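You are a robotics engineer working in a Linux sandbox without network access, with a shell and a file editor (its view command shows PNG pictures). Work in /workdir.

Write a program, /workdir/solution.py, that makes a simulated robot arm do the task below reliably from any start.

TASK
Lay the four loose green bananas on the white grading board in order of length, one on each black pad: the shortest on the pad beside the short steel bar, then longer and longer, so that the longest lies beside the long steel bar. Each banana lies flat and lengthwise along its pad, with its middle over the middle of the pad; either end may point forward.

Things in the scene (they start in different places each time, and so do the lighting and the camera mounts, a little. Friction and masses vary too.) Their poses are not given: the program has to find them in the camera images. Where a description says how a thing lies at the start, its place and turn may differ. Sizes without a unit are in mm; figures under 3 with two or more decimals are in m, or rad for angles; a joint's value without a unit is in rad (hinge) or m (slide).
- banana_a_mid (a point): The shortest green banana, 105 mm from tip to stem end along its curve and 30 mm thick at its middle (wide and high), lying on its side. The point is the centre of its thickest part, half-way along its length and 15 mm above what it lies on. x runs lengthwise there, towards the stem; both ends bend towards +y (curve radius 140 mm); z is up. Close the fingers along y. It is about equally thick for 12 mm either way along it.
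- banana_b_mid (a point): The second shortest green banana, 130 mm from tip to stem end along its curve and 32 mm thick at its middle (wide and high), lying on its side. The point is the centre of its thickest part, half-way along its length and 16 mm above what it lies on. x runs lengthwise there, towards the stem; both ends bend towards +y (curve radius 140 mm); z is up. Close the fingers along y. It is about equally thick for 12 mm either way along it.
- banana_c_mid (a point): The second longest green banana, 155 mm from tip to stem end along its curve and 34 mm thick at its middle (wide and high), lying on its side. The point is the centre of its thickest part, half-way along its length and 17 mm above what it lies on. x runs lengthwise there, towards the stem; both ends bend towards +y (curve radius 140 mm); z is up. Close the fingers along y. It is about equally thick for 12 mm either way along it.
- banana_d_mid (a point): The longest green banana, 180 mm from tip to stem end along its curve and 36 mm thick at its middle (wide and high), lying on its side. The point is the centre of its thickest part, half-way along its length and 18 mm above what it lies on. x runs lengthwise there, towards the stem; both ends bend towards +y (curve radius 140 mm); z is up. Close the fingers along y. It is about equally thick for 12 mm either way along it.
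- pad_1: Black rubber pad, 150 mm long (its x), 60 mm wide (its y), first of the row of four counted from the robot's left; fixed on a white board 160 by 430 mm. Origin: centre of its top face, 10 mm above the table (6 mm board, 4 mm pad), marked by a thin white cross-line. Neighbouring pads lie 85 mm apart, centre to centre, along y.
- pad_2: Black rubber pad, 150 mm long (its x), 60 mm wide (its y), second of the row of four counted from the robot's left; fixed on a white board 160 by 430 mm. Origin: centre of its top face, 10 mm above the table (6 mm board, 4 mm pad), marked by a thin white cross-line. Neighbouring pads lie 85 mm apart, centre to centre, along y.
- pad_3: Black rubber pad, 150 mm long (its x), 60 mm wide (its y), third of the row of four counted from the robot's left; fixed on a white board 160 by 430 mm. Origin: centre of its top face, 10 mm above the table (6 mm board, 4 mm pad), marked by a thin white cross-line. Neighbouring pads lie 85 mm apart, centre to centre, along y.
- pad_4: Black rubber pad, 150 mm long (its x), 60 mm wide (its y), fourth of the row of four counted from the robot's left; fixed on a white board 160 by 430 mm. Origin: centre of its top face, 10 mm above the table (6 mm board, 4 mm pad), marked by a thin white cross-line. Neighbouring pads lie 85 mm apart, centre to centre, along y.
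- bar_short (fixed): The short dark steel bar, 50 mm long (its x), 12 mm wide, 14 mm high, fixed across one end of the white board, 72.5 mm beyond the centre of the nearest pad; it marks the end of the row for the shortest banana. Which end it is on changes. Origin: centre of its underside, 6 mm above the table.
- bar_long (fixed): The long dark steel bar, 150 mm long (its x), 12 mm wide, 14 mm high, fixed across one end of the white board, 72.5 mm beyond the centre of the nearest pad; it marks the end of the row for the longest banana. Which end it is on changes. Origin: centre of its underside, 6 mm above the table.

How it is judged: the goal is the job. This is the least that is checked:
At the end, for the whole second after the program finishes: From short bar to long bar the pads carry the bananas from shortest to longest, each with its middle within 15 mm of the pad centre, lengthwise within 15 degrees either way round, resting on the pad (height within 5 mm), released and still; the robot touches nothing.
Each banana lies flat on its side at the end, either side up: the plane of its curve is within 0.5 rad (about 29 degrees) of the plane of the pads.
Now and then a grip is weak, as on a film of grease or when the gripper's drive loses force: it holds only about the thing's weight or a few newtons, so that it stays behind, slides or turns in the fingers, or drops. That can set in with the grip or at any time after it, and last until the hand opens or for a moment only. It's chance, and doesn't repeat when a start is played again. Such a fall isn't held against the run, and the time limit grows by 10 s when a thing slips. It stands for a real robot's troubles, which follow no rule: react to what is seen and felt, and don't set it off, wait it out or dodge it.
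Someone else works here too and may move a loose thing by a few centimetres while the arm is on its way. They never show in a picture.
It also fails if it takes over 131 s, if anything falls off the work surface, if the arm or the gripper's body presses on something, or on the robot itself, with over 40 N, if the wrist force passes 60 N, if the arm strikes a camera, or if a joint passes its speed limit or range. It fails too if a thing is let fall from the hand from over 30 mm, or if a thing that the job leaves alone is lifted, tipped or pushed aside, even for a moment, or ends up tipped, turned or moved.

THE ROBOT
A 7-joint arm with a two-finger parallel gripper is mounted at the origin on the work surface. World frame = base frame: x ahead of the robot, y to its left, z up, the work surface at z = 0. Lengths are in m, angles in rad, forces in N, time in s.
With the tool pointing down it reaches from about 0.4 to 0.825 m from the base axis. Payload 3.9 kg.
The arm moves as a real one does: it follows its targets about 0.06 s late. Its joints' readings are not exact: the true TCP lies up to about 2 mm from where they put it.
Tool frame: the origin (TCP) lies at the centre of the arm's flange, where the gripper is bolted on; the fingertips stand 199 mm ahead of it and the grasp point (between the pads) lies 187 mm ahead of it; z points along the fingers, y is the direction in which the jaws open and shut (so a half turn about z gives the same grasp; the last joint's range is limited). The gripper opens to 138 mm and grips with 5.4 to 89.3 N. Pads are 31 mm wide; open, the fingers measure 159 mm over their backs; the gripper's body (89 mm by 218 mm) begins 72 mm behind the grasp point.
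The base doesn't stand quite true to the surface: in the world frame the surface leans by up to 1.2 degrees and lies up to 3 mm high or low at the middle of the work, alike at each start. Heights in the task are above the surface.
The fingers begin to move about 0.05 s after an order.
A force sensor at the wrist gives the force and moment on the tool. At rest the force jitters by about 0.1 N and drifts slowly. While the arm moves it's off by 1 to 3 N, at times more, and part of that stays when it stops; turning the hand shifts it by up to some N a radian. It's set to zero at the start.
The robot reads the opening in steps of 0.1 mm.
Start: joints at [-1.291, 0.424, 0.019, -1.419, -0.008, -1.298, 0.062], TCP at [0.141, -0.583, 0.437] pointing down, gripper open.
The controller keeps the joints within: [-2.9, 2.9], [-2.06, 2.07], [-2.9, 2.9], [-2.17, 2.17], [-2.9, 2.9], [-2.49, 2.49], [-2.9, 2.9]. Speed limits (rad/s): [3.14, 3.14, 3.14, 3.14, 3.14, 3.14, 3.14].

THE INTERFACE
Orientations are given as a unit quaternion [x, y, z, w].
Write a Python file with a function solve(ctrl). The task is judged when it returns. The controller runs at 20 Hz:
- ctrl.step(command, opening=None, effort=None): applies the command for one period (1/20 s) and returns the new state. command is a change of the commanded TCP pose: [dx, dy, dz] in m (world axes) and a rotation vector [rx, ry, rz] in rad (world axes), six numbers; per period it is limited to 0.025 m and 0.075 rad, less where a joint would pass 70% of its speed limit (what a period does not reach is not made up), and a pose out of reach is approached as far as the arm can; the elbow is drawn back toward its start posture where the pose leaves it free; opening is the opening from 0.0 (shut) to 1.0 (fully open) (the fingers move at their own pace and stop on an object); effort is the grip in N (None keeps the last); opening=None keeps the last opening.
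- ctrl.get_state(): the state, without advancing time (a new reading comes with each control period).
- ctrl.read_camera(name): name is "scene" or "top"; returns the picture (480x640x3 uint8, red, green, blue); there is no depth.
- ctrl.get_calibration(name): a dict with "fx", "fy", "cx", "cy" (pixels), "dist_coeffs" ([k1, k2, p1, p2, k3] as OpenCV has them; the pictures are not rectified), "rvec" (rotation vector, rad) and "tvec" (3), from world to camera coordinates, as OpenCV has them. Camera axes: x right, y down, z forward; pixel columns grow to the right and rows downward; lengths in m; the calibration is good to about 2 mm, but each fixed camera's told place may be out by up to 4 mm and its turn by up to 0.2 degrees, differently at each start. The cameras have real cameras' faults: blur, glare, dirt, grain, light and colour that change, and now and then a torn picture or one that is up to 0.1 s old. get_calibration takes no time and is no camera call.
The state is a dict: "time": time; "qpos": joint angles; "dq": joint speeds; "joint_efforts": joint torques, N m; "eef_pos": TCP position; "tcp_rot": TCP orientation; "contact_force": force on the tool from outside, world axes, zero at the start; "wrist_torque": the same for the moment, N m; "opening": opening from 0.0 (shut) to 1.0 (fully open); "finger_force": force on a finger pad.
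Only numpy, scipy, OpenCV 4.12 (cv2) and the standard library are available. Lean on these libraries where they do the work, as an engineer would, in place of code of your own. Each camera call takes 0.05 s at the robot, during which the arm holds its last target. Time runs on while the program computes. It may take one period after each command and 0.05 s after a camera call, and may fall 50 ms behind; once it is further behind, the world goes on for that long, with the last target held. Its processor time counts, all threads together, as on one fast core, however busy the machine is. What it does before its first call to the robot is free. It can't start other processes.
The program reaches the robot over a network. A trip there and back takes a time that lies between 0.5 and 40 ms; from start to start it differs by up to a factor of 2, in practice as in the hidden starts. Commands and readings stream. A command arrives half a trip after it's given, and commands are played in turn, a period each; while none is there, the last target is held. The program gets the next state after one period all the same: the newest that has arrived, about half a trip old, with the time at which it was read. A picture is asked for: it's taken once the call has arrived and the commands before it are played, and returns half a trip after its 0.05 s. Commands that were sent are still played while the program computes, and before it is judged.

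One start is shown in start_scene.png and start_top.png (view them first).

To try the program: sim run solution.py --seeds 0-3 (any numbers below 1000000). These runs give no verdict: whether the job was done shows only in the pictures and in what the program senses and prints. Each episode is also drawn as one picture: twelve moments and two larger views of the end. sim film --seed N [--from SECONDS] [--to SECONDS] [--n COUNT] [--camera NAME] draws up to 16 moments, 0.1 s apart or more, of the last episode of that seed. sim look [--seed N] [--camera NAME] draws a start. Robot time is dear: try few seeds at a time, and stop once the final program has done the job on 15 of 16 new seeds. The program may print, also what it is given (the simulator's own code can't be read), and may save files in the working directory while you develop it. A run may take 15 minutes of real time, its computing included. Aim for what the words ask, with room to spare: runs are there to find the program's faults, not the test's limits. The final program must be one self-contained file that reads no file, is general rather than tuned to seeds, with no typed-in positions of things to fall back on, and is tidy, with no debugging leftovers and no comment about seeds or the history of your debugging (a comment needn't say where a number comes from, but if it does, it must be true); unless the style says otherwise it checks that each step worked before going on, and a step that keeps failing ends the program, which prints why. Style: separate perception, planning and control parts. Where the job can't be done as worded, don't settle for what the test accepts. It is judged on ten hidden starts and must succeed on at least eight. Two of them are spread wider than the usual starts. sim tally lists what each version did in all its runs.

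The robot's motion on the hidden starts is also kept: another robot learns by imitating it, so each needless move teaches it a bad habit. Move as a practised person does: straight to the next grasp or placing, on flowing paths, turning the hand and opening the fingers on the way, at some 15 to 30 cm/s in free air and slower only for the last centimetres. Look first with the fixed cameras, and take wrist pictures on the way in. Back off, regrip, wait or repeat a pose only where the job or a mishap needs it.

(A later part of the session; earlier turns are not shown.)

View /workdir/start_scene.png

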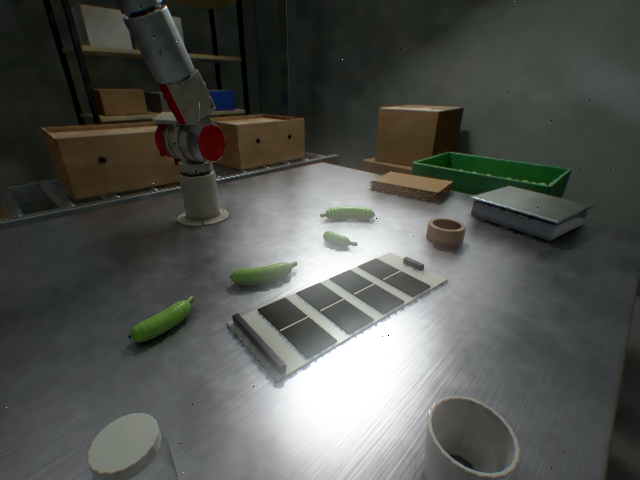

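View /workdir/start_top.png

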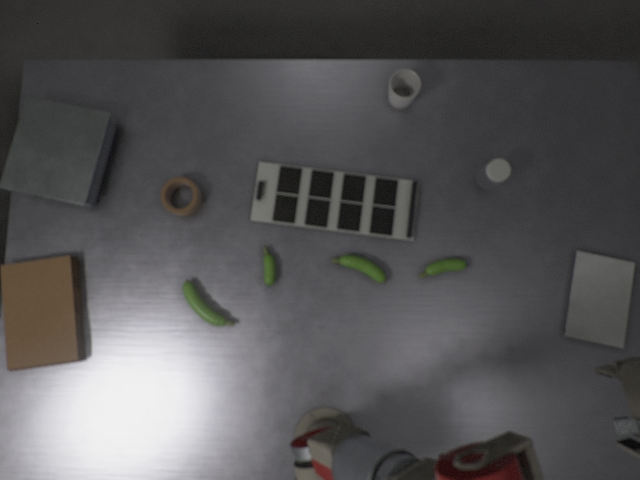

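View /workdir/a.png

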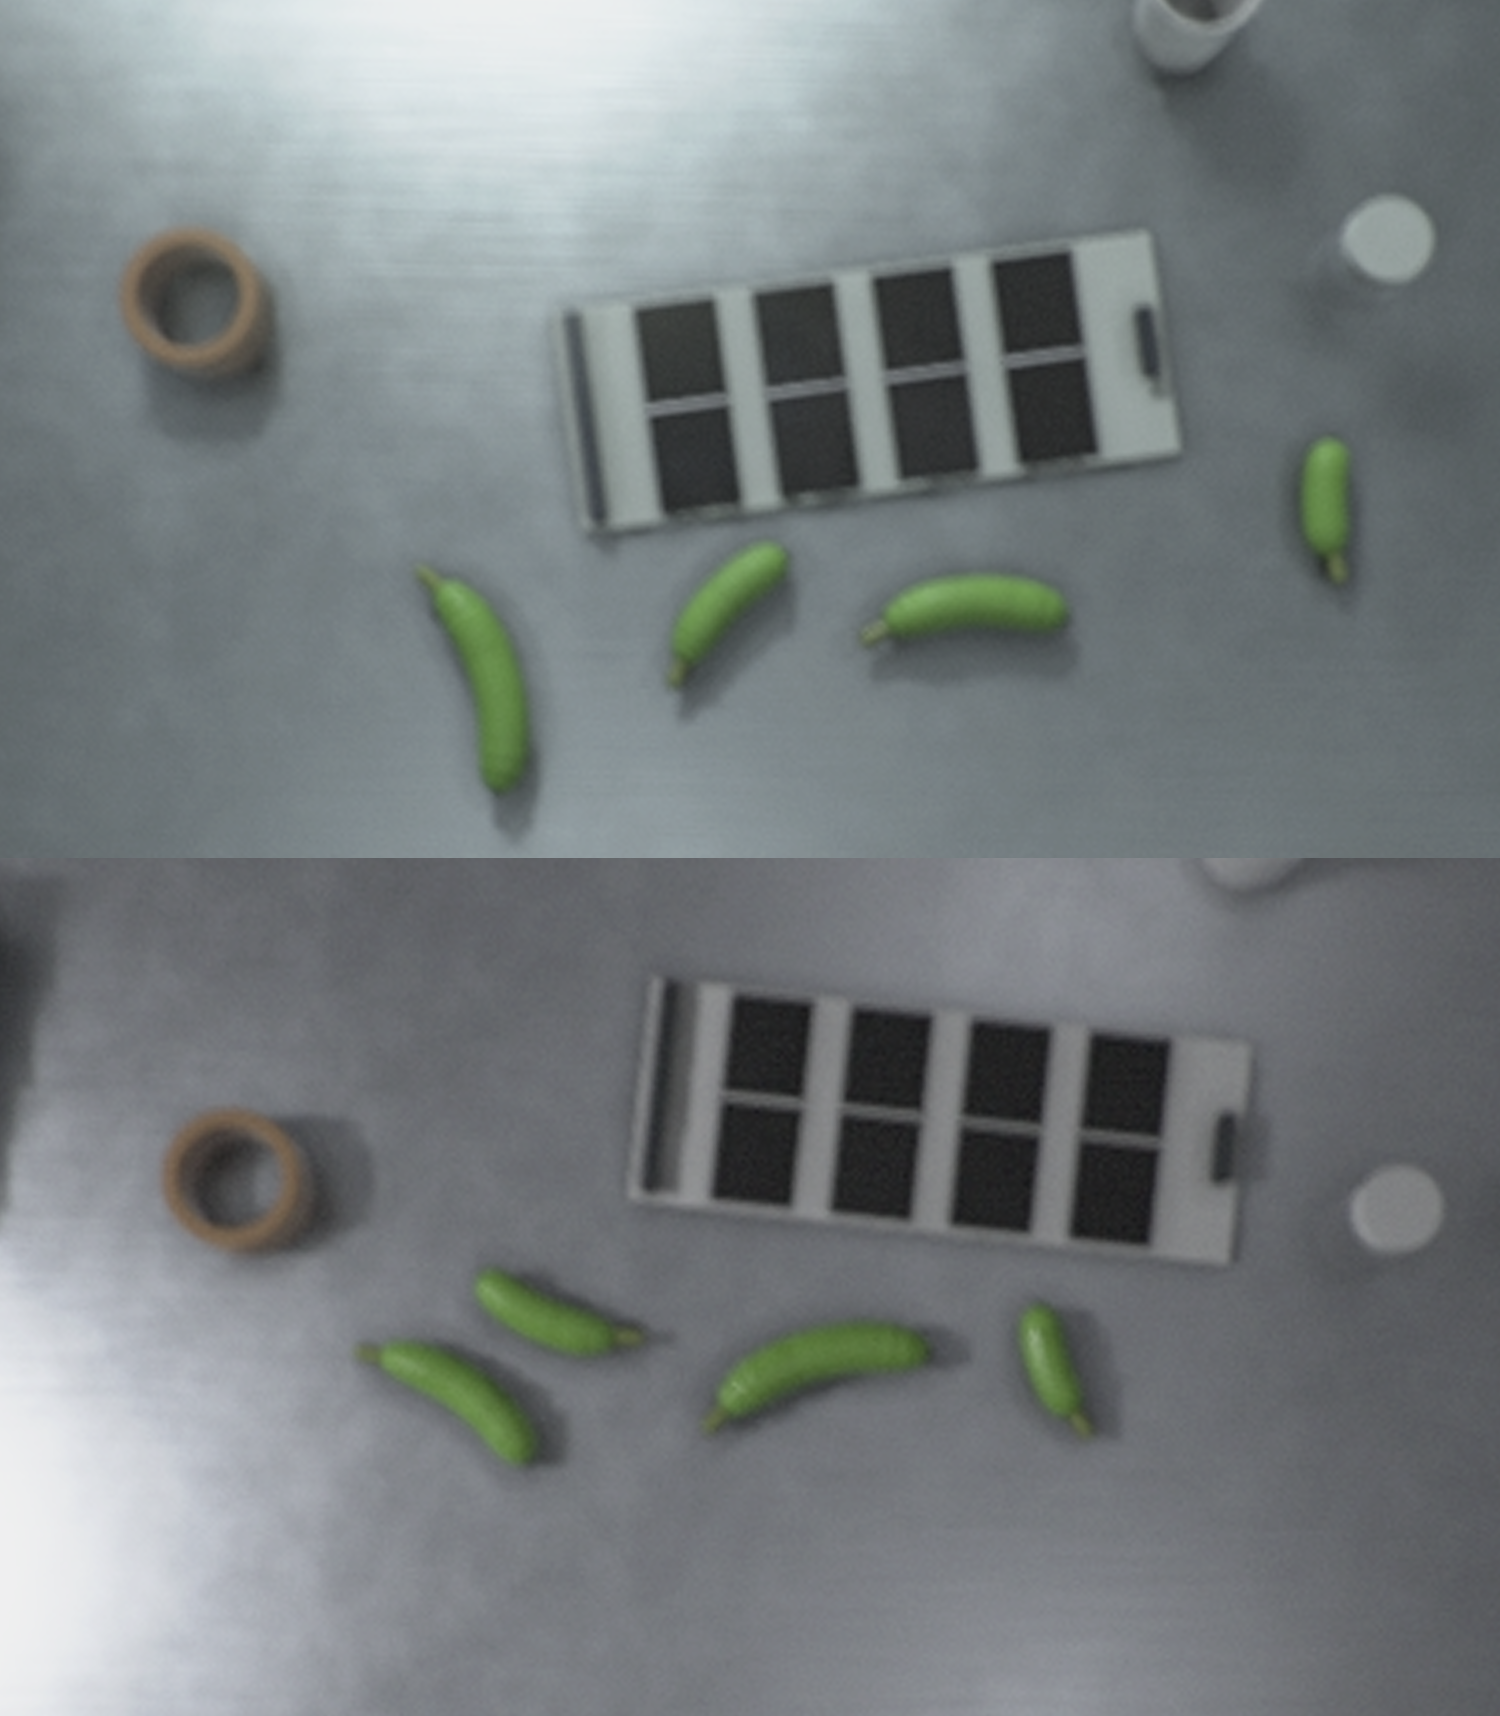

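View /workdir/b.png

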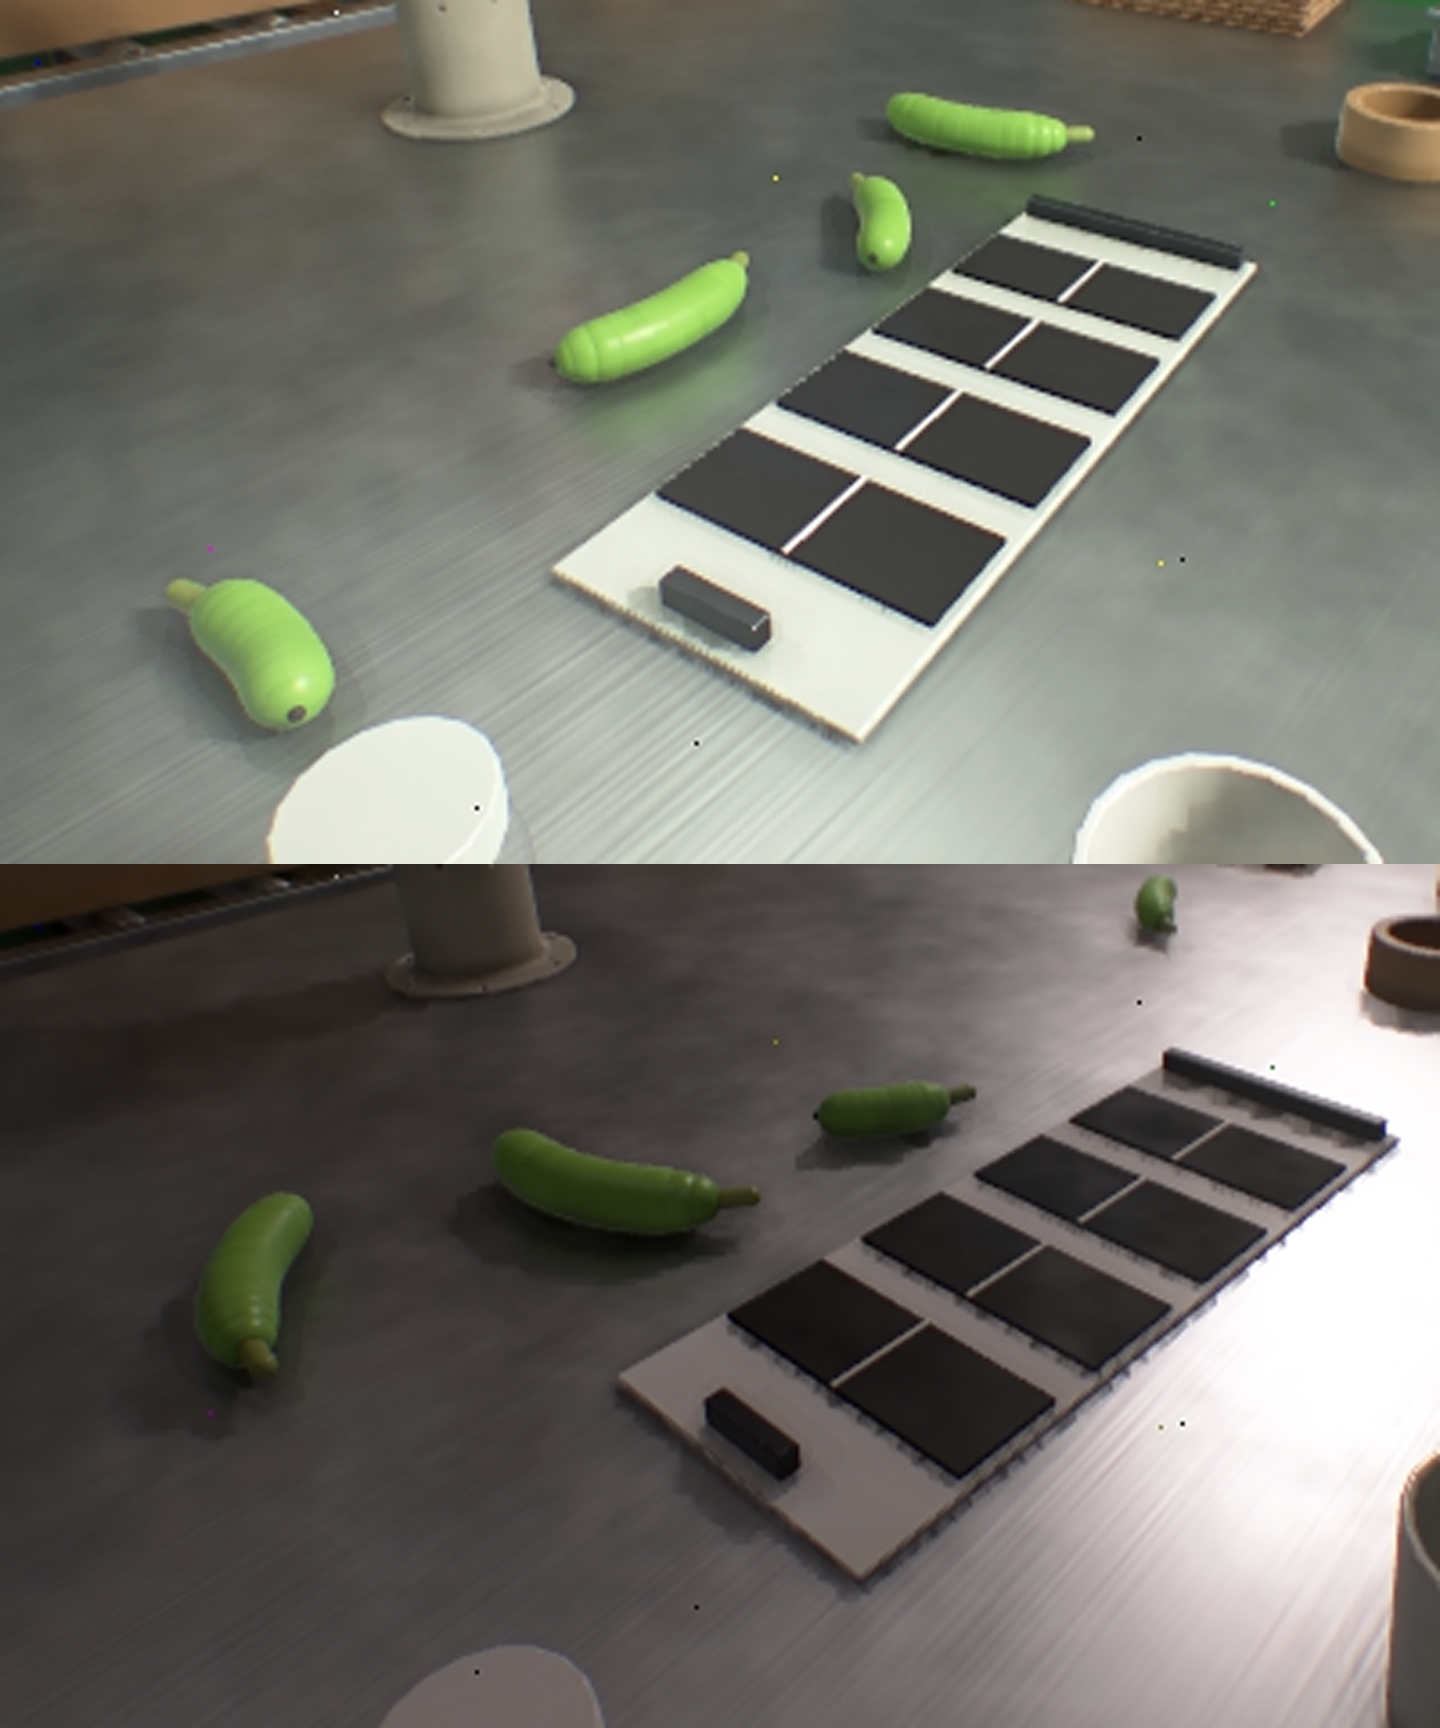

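```bash
cd /workdir; cat > z2.py <<'E'
import pickle,glob,cv2,numpy as np
D=[pickle.load(open(f,'rb')) for f in sorted(glob.glob('data/p*.pkl'))]
def f(im):
    im=cv2.GaussianBlur(im,(0,0),0.8).astype('f4');r,g,b=im.transpose(2,0,1)
    s=np.minimum(g-b,2.5*(g-r))/(g+12)
    return s
for n,sl in(('top',np.s_[150:360,130:510]),('scene',np.s_[170:420,20:440])):
    ims=[cv2.applyColorMap((np.clip(f(d[n][0]),0,0.8)*318).astype('u1'),cv2.COLORMAP_TURBO)[sl] for d in D[:12]]
    cv2.imwrite(f'm_{n}.png',cv2.resize(np.vstack([np.hstack(ims[i:i+3]) for i in range(0,12,3)]),None,fx=1.5,fy=1.5))
E
python3 z2.py
```

View /workdir/m_top.png

View /workdir/m_scene.png

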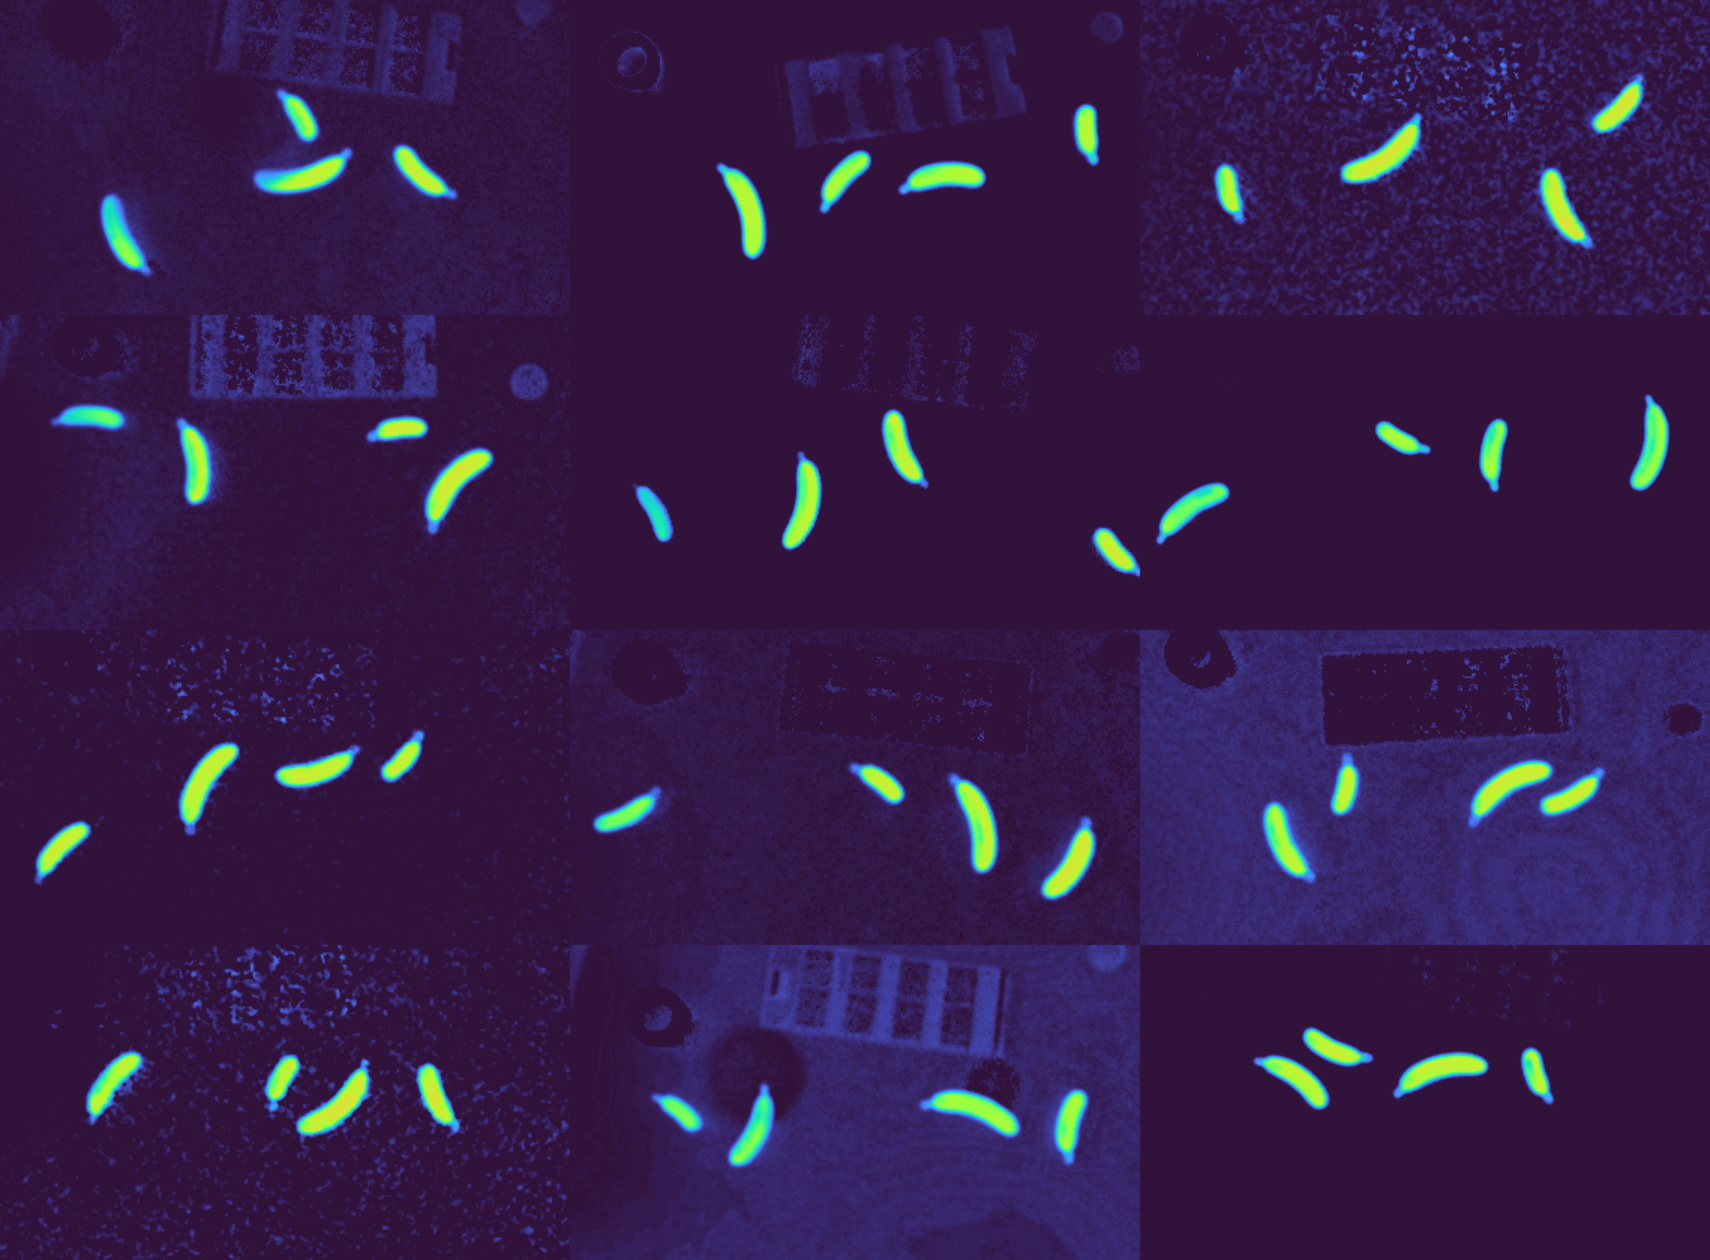

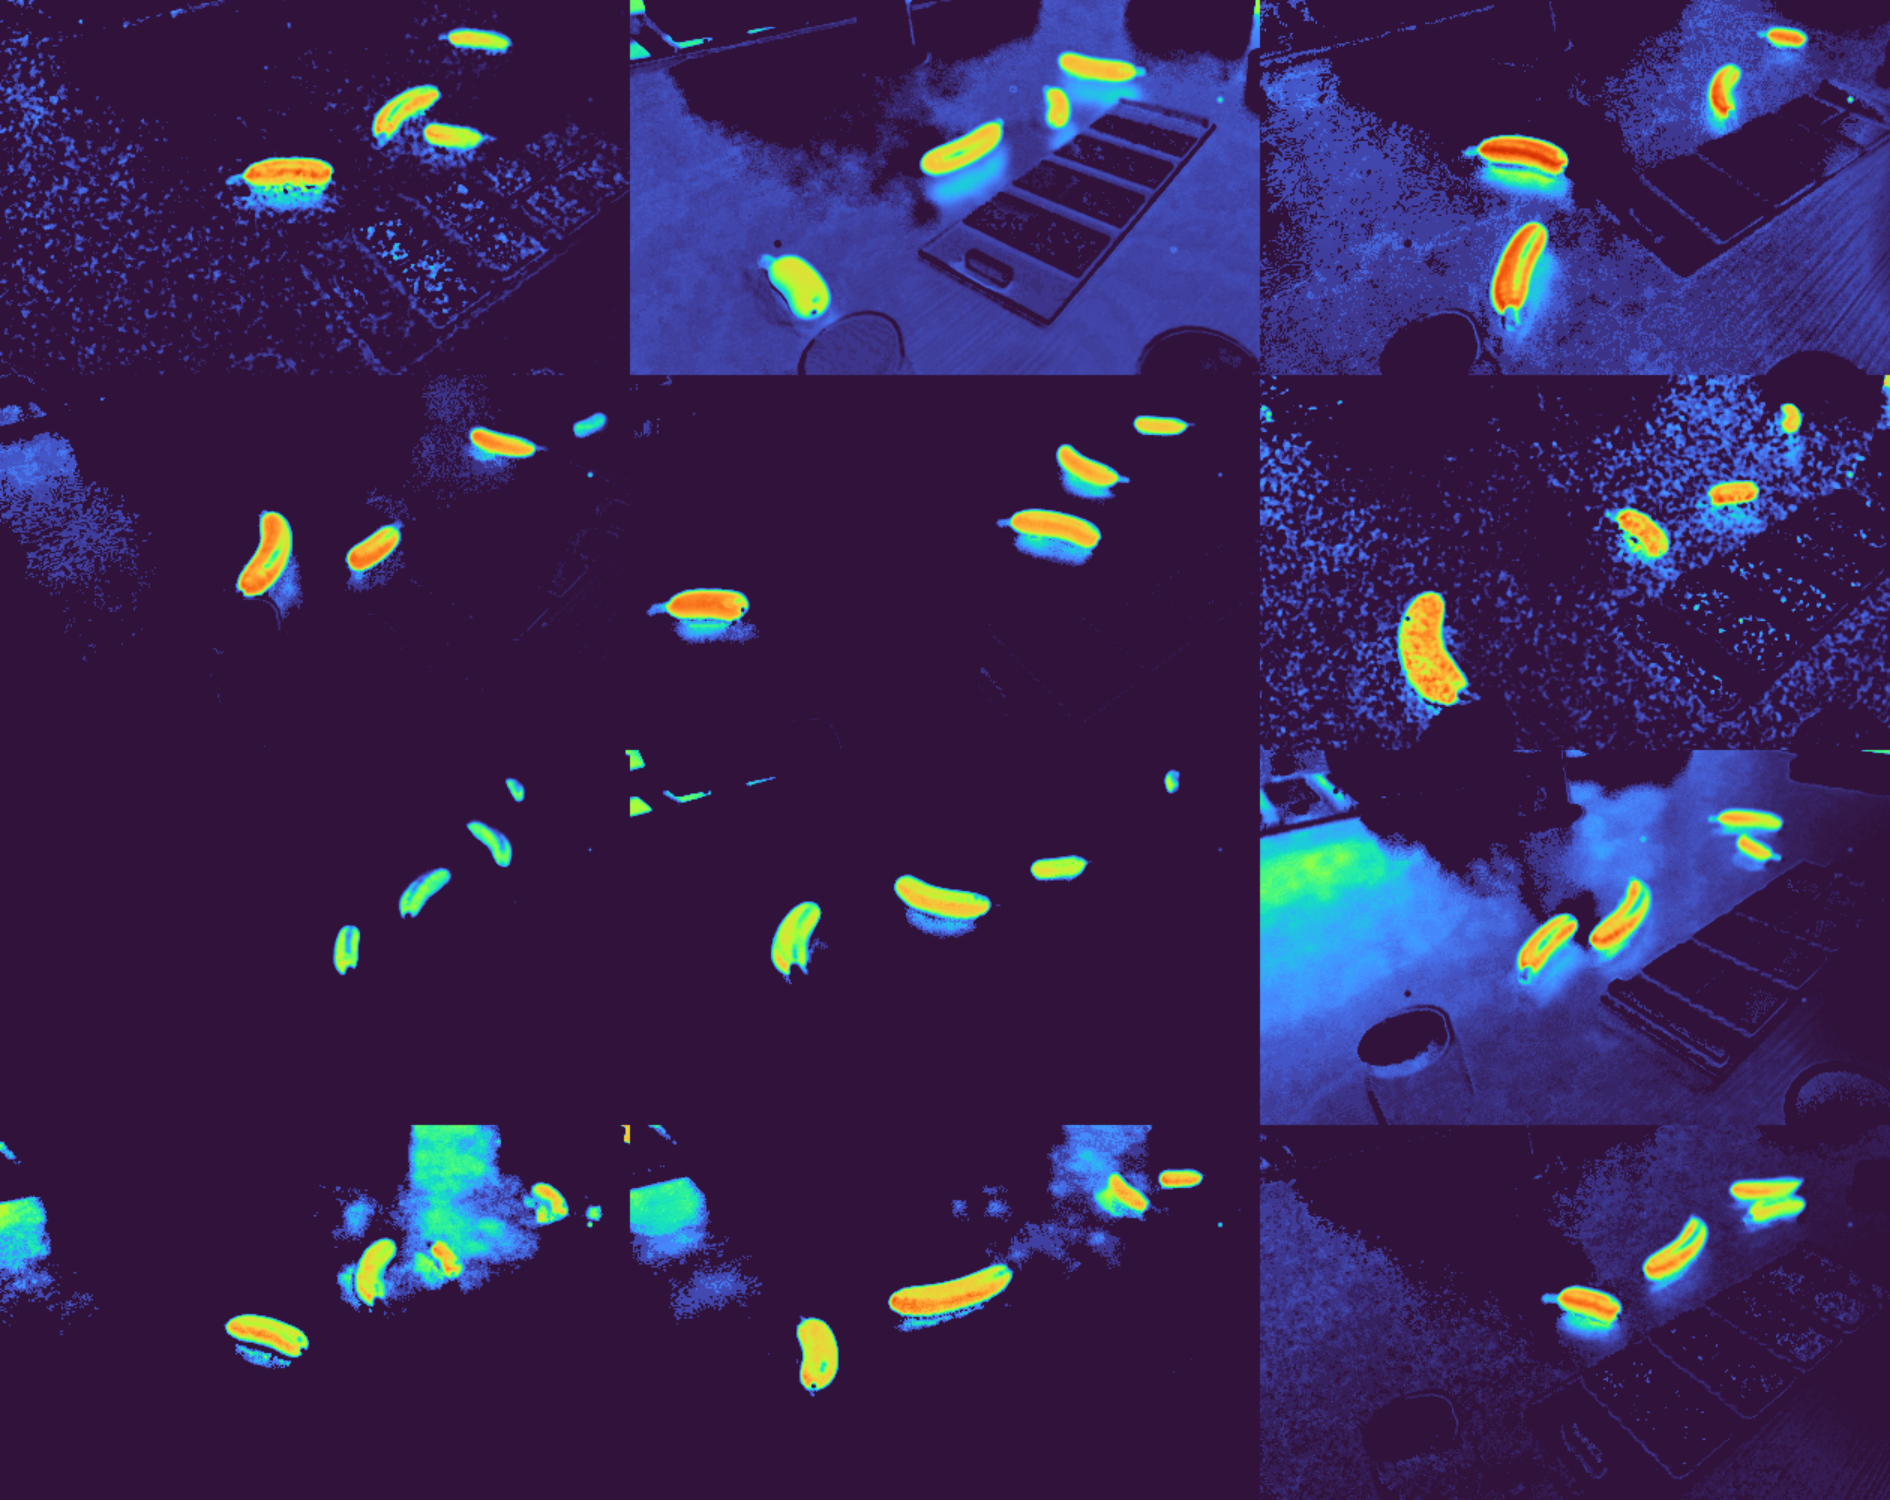

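```bash
cd /workdir; cat > z2.py <<'E'
import pickle,glob,cv2,numpy as np
D=[pickle.load(open(f,'rb')) for f in sorted(glob.glob('data/p*.pkl'))]
def f(im):
    im=cv2.GaussianBlur(im.astype('f4'),(0,0),0.8)
    w=im[::4,::4].reshape(-1,3); m=np.median(w/(w[:,1:2]+1e-3),0); print(m)
    r,g,b=(im/m).transpose(2,0,1)
    s=np.minimum(np.minimum(g-b,2.5*(g-r)),3*(r-b))/(g+60)
    return s/np.percentile(s,99.8)*.7
for n,sl in(('top',np.s_[150:360,130:510]),('scene',np.s_[170:420,20:440])):
    ims=[cv2.applyColorMap((np.clip(f(d[n][0][sl]),0,0.8)*318).astype('u1'),cv2.COLORMAP_TURBO) for d in D[:12]]
    cv2.imwrite(f'm_{n}.png',cv2.resize(np.vstack([np.hstack(ims[i:i+3]) for i in range(0,12,3)]),None,fx=1.5,fy=1.5))
E
python3 z2.py
```

View /workdir/m_scene.png

```text
[0.99002063 0.99999124 0.99326235]
[0.9266995  0.99999195 1.0221816 ]
[0.9820422 0.9999902 0.9908972]
[0.98148715 0.99999124 0.99725956]
[1.0205537  0.999991   0.99965525]
[0.9132099 0.9999916 1.0757248]
[0.9896861 0.9999911 1.0121938]
[0.9870498  0.99999106 0.9922424 ]
[0.9708563  0.9999901  0.97217745]
[1.006278   0.99999315 0.98858035]
[0.9799226  0.99999446 0.977837  ]
[0.9782434  0.99999166 1.0390708 ]
[1.0118041 0.9999855 0.9162625]
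[0.969727   0.9999909  0.93135715]
[0.9844068  0.99997723 0.8833412 ]
[1.015488   0.99997866 0.9432371 ]
[1.0506636  0.99998176 0.98633224]
[1.0132257  0.9999888  0.89325744]
[1.0854697  0.99999034 0.9519476 ]
[1.0787144  0.99998343 0.9809413 ]
[0.9588361 0.999983  0.9242495]
[1.1304893  0.9999723  0.79820985]
[1.0873765  0.99997485 0.842143  ]
[0.99482113 0.9999824  0.9676944 ]
```

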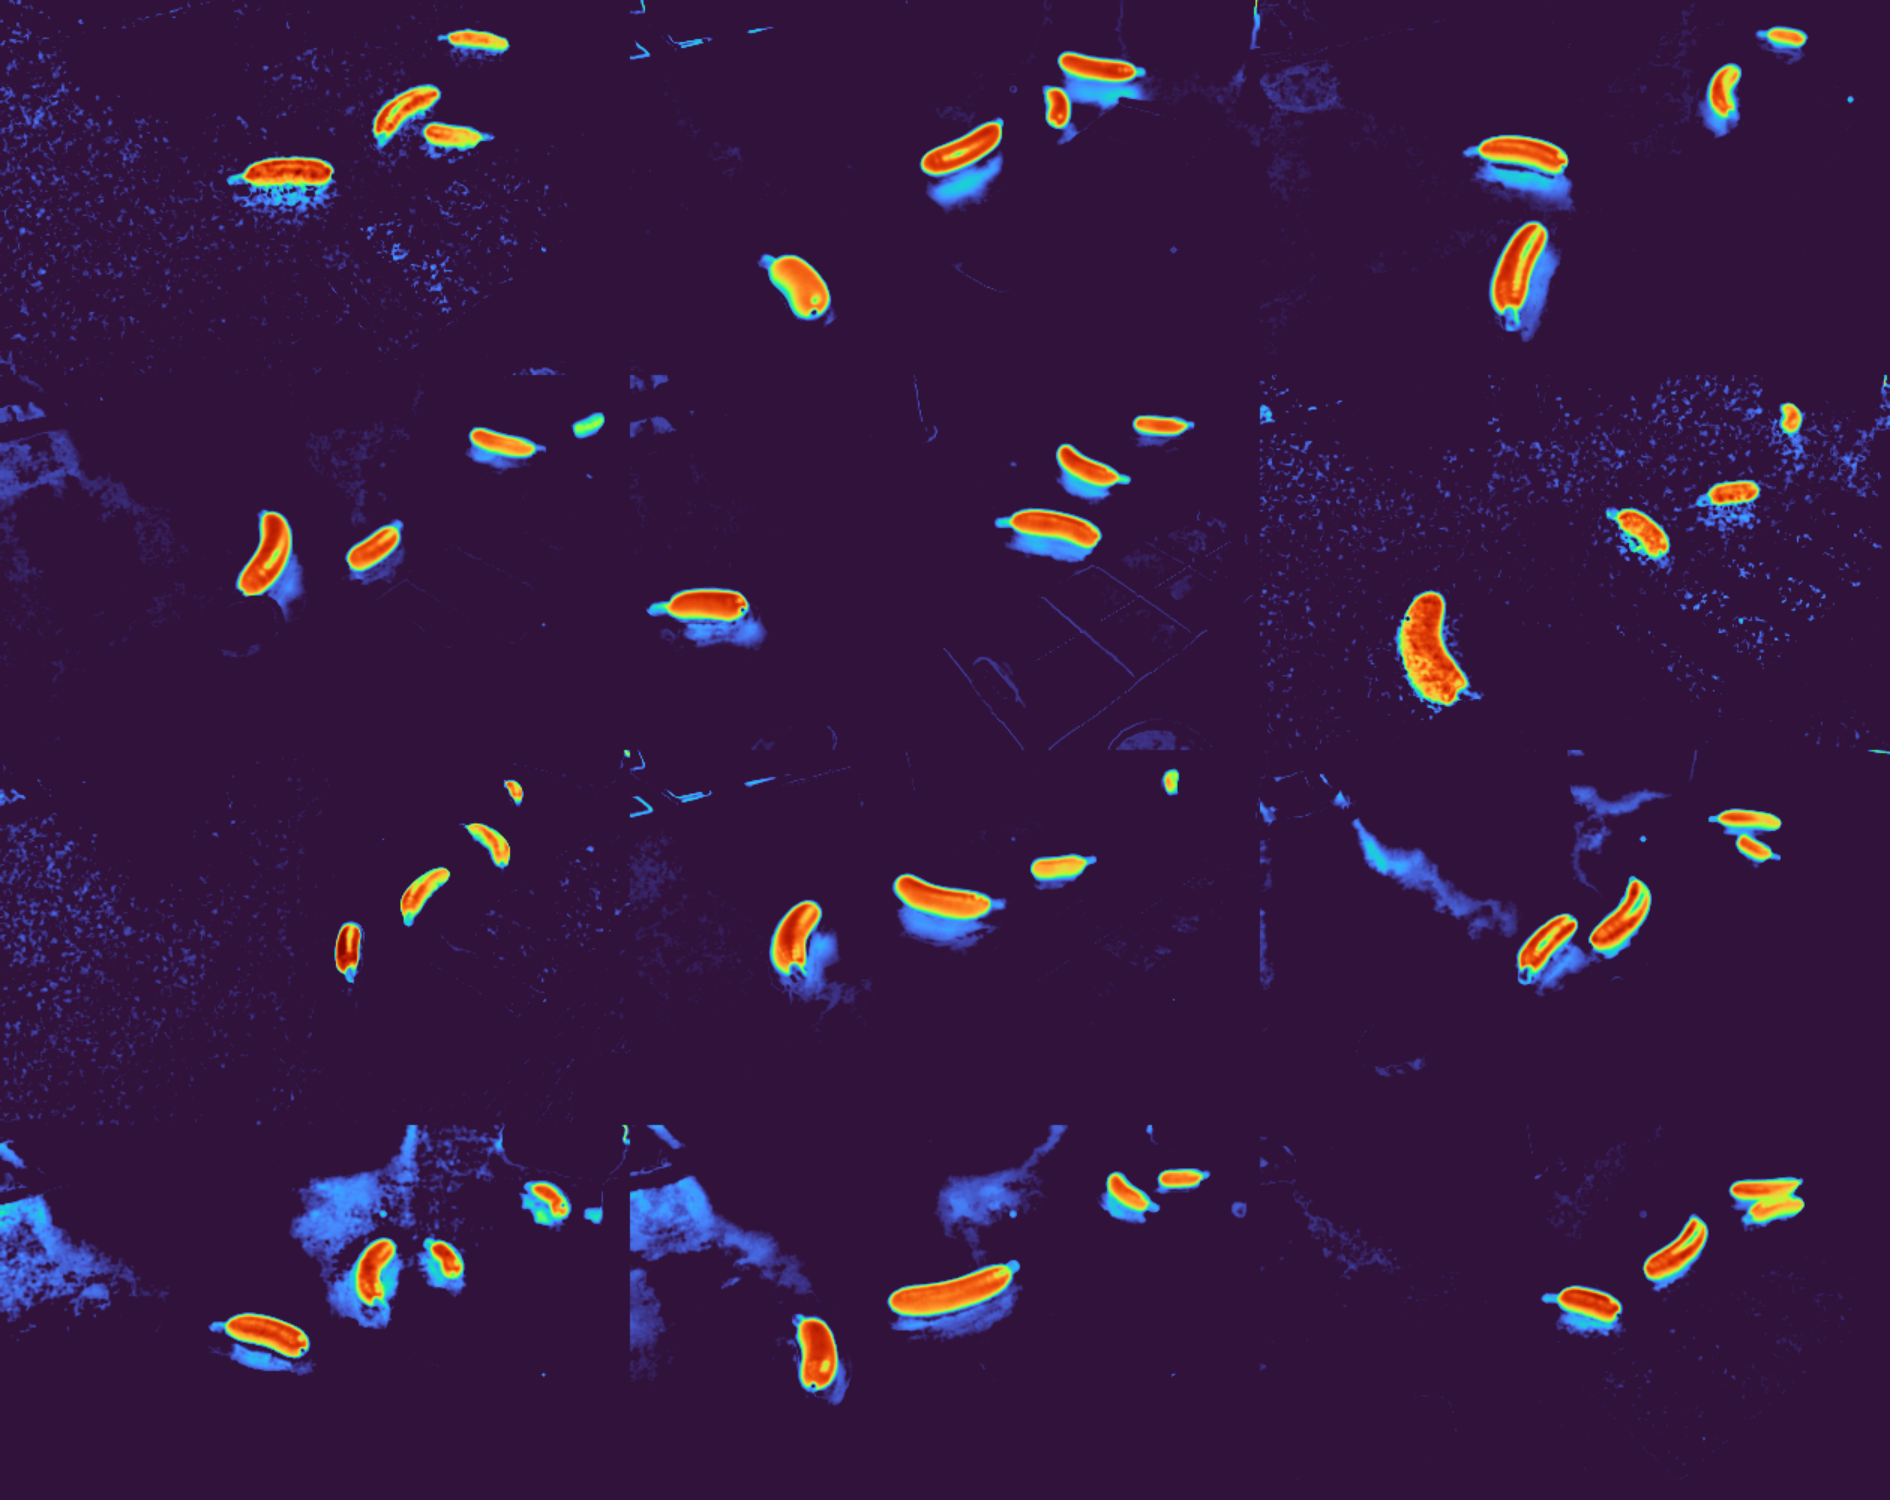

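```bash
cd /workdir; cat > bp.py <<'E'
import pickle,glob,cv2,numpy as np
D=[pickle.load(open(f,'rb')) for f in sorted(glob.glob('data/p*.pkl'))]
def ray(c,uv):
    K=np.array([[c['fx'],0,c['cx']],[0,c['fy'],c['cy']],[0,0,1]]);R=cv2.Rodrigues(c['rvec'])[0]
    d=R.T@np.r_[cv2.undistortPoints(np.array([[uv]],float),K,c['dist_coeffs']).ravel(),1];return -R.T@c['tvec'],d/np.linalg.norm(d)
def bp(c,uv,z):
    o,d=ray(c,uv);return o+d*(z-o[2])/d[2]
def tri(k,a,b):
    o,d=ray(D[k]['top_cal'],a);p,e=ray(D[k]['scene_cal'],b);t=np.linalg.lstsq(np.c_[d,-e],p-o,rcond=None)[0];return o+t[0]*d,p+t[1]*e
if __name__=='__main__':
  for uv in [(213,305),(330,227),(335,265),(412,265),(270,195),(432,220),(437,160),(277,139),(180,166)]: print(uv,bp(D[0]['top_cal'],uv,.015).round(3))
  print('jar',tri(0,(484,156),(188,433)),tri(1,(486,168),(168,405)),tri(3,(481,194),(182,333)),tri(6,(479,179),(185,393)))
  print('cup',tri(1,(433,103),(404,428)),tri(6,(413,97),(443,408)))
  print('tape',tri(1,(169,188),(451,209)))
E
python3 bp.py
```

```text
(213, 305) [0.339 0.276 0.015]
(330, 227) [ 0.534 -0.017  0.015]
(335, 265) [ 0.437 -0.029  0.015]
(412, 265) [ 0.436 -0.223  0.015]
(270, 195) [0.618 0.137 0.015]
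(432, 220) [ 0.551 -0.278  0.015]
(437, 160) [ 0.709 -0.297  0.015]
(277, 139) [0.767 0.12  0.015]
(180, 166) [0.696 0.371 0.015]
jar (array([ 0.69955666, -0.39722659,  0.07616369]), array([ 0.69672522, -0.4025622 ,  0.07722654])) (array([ 0.66714759, -0.40198034,  0.06955823]), array([ 0.66432674, -0.40736494,  0.07072801])) (array([ 0.59671827, -0.35894794,  0.08095658]), array([ 0.59717235, -0.35808104,  0.08076166])) (array([ 0.65364944, -0.38371833,  0.07748727]), array([ 0.65489479, -0.38148013,  0.07702423]))
cup (array([ 0.84573708, -0.27890051,  0.06330936]), array([ 0.84479798, -0.27957681,  0.06306366])) (array([ 0.86454888, -0.22353051,  0.07379666]), array([ 0.86544978, -0.22299045,  0.07408417]))
tape (array([0.64028626, 0.40943732, 0.03618971]), array([0.63813266, 0.40845349, 0.03529312]))
```

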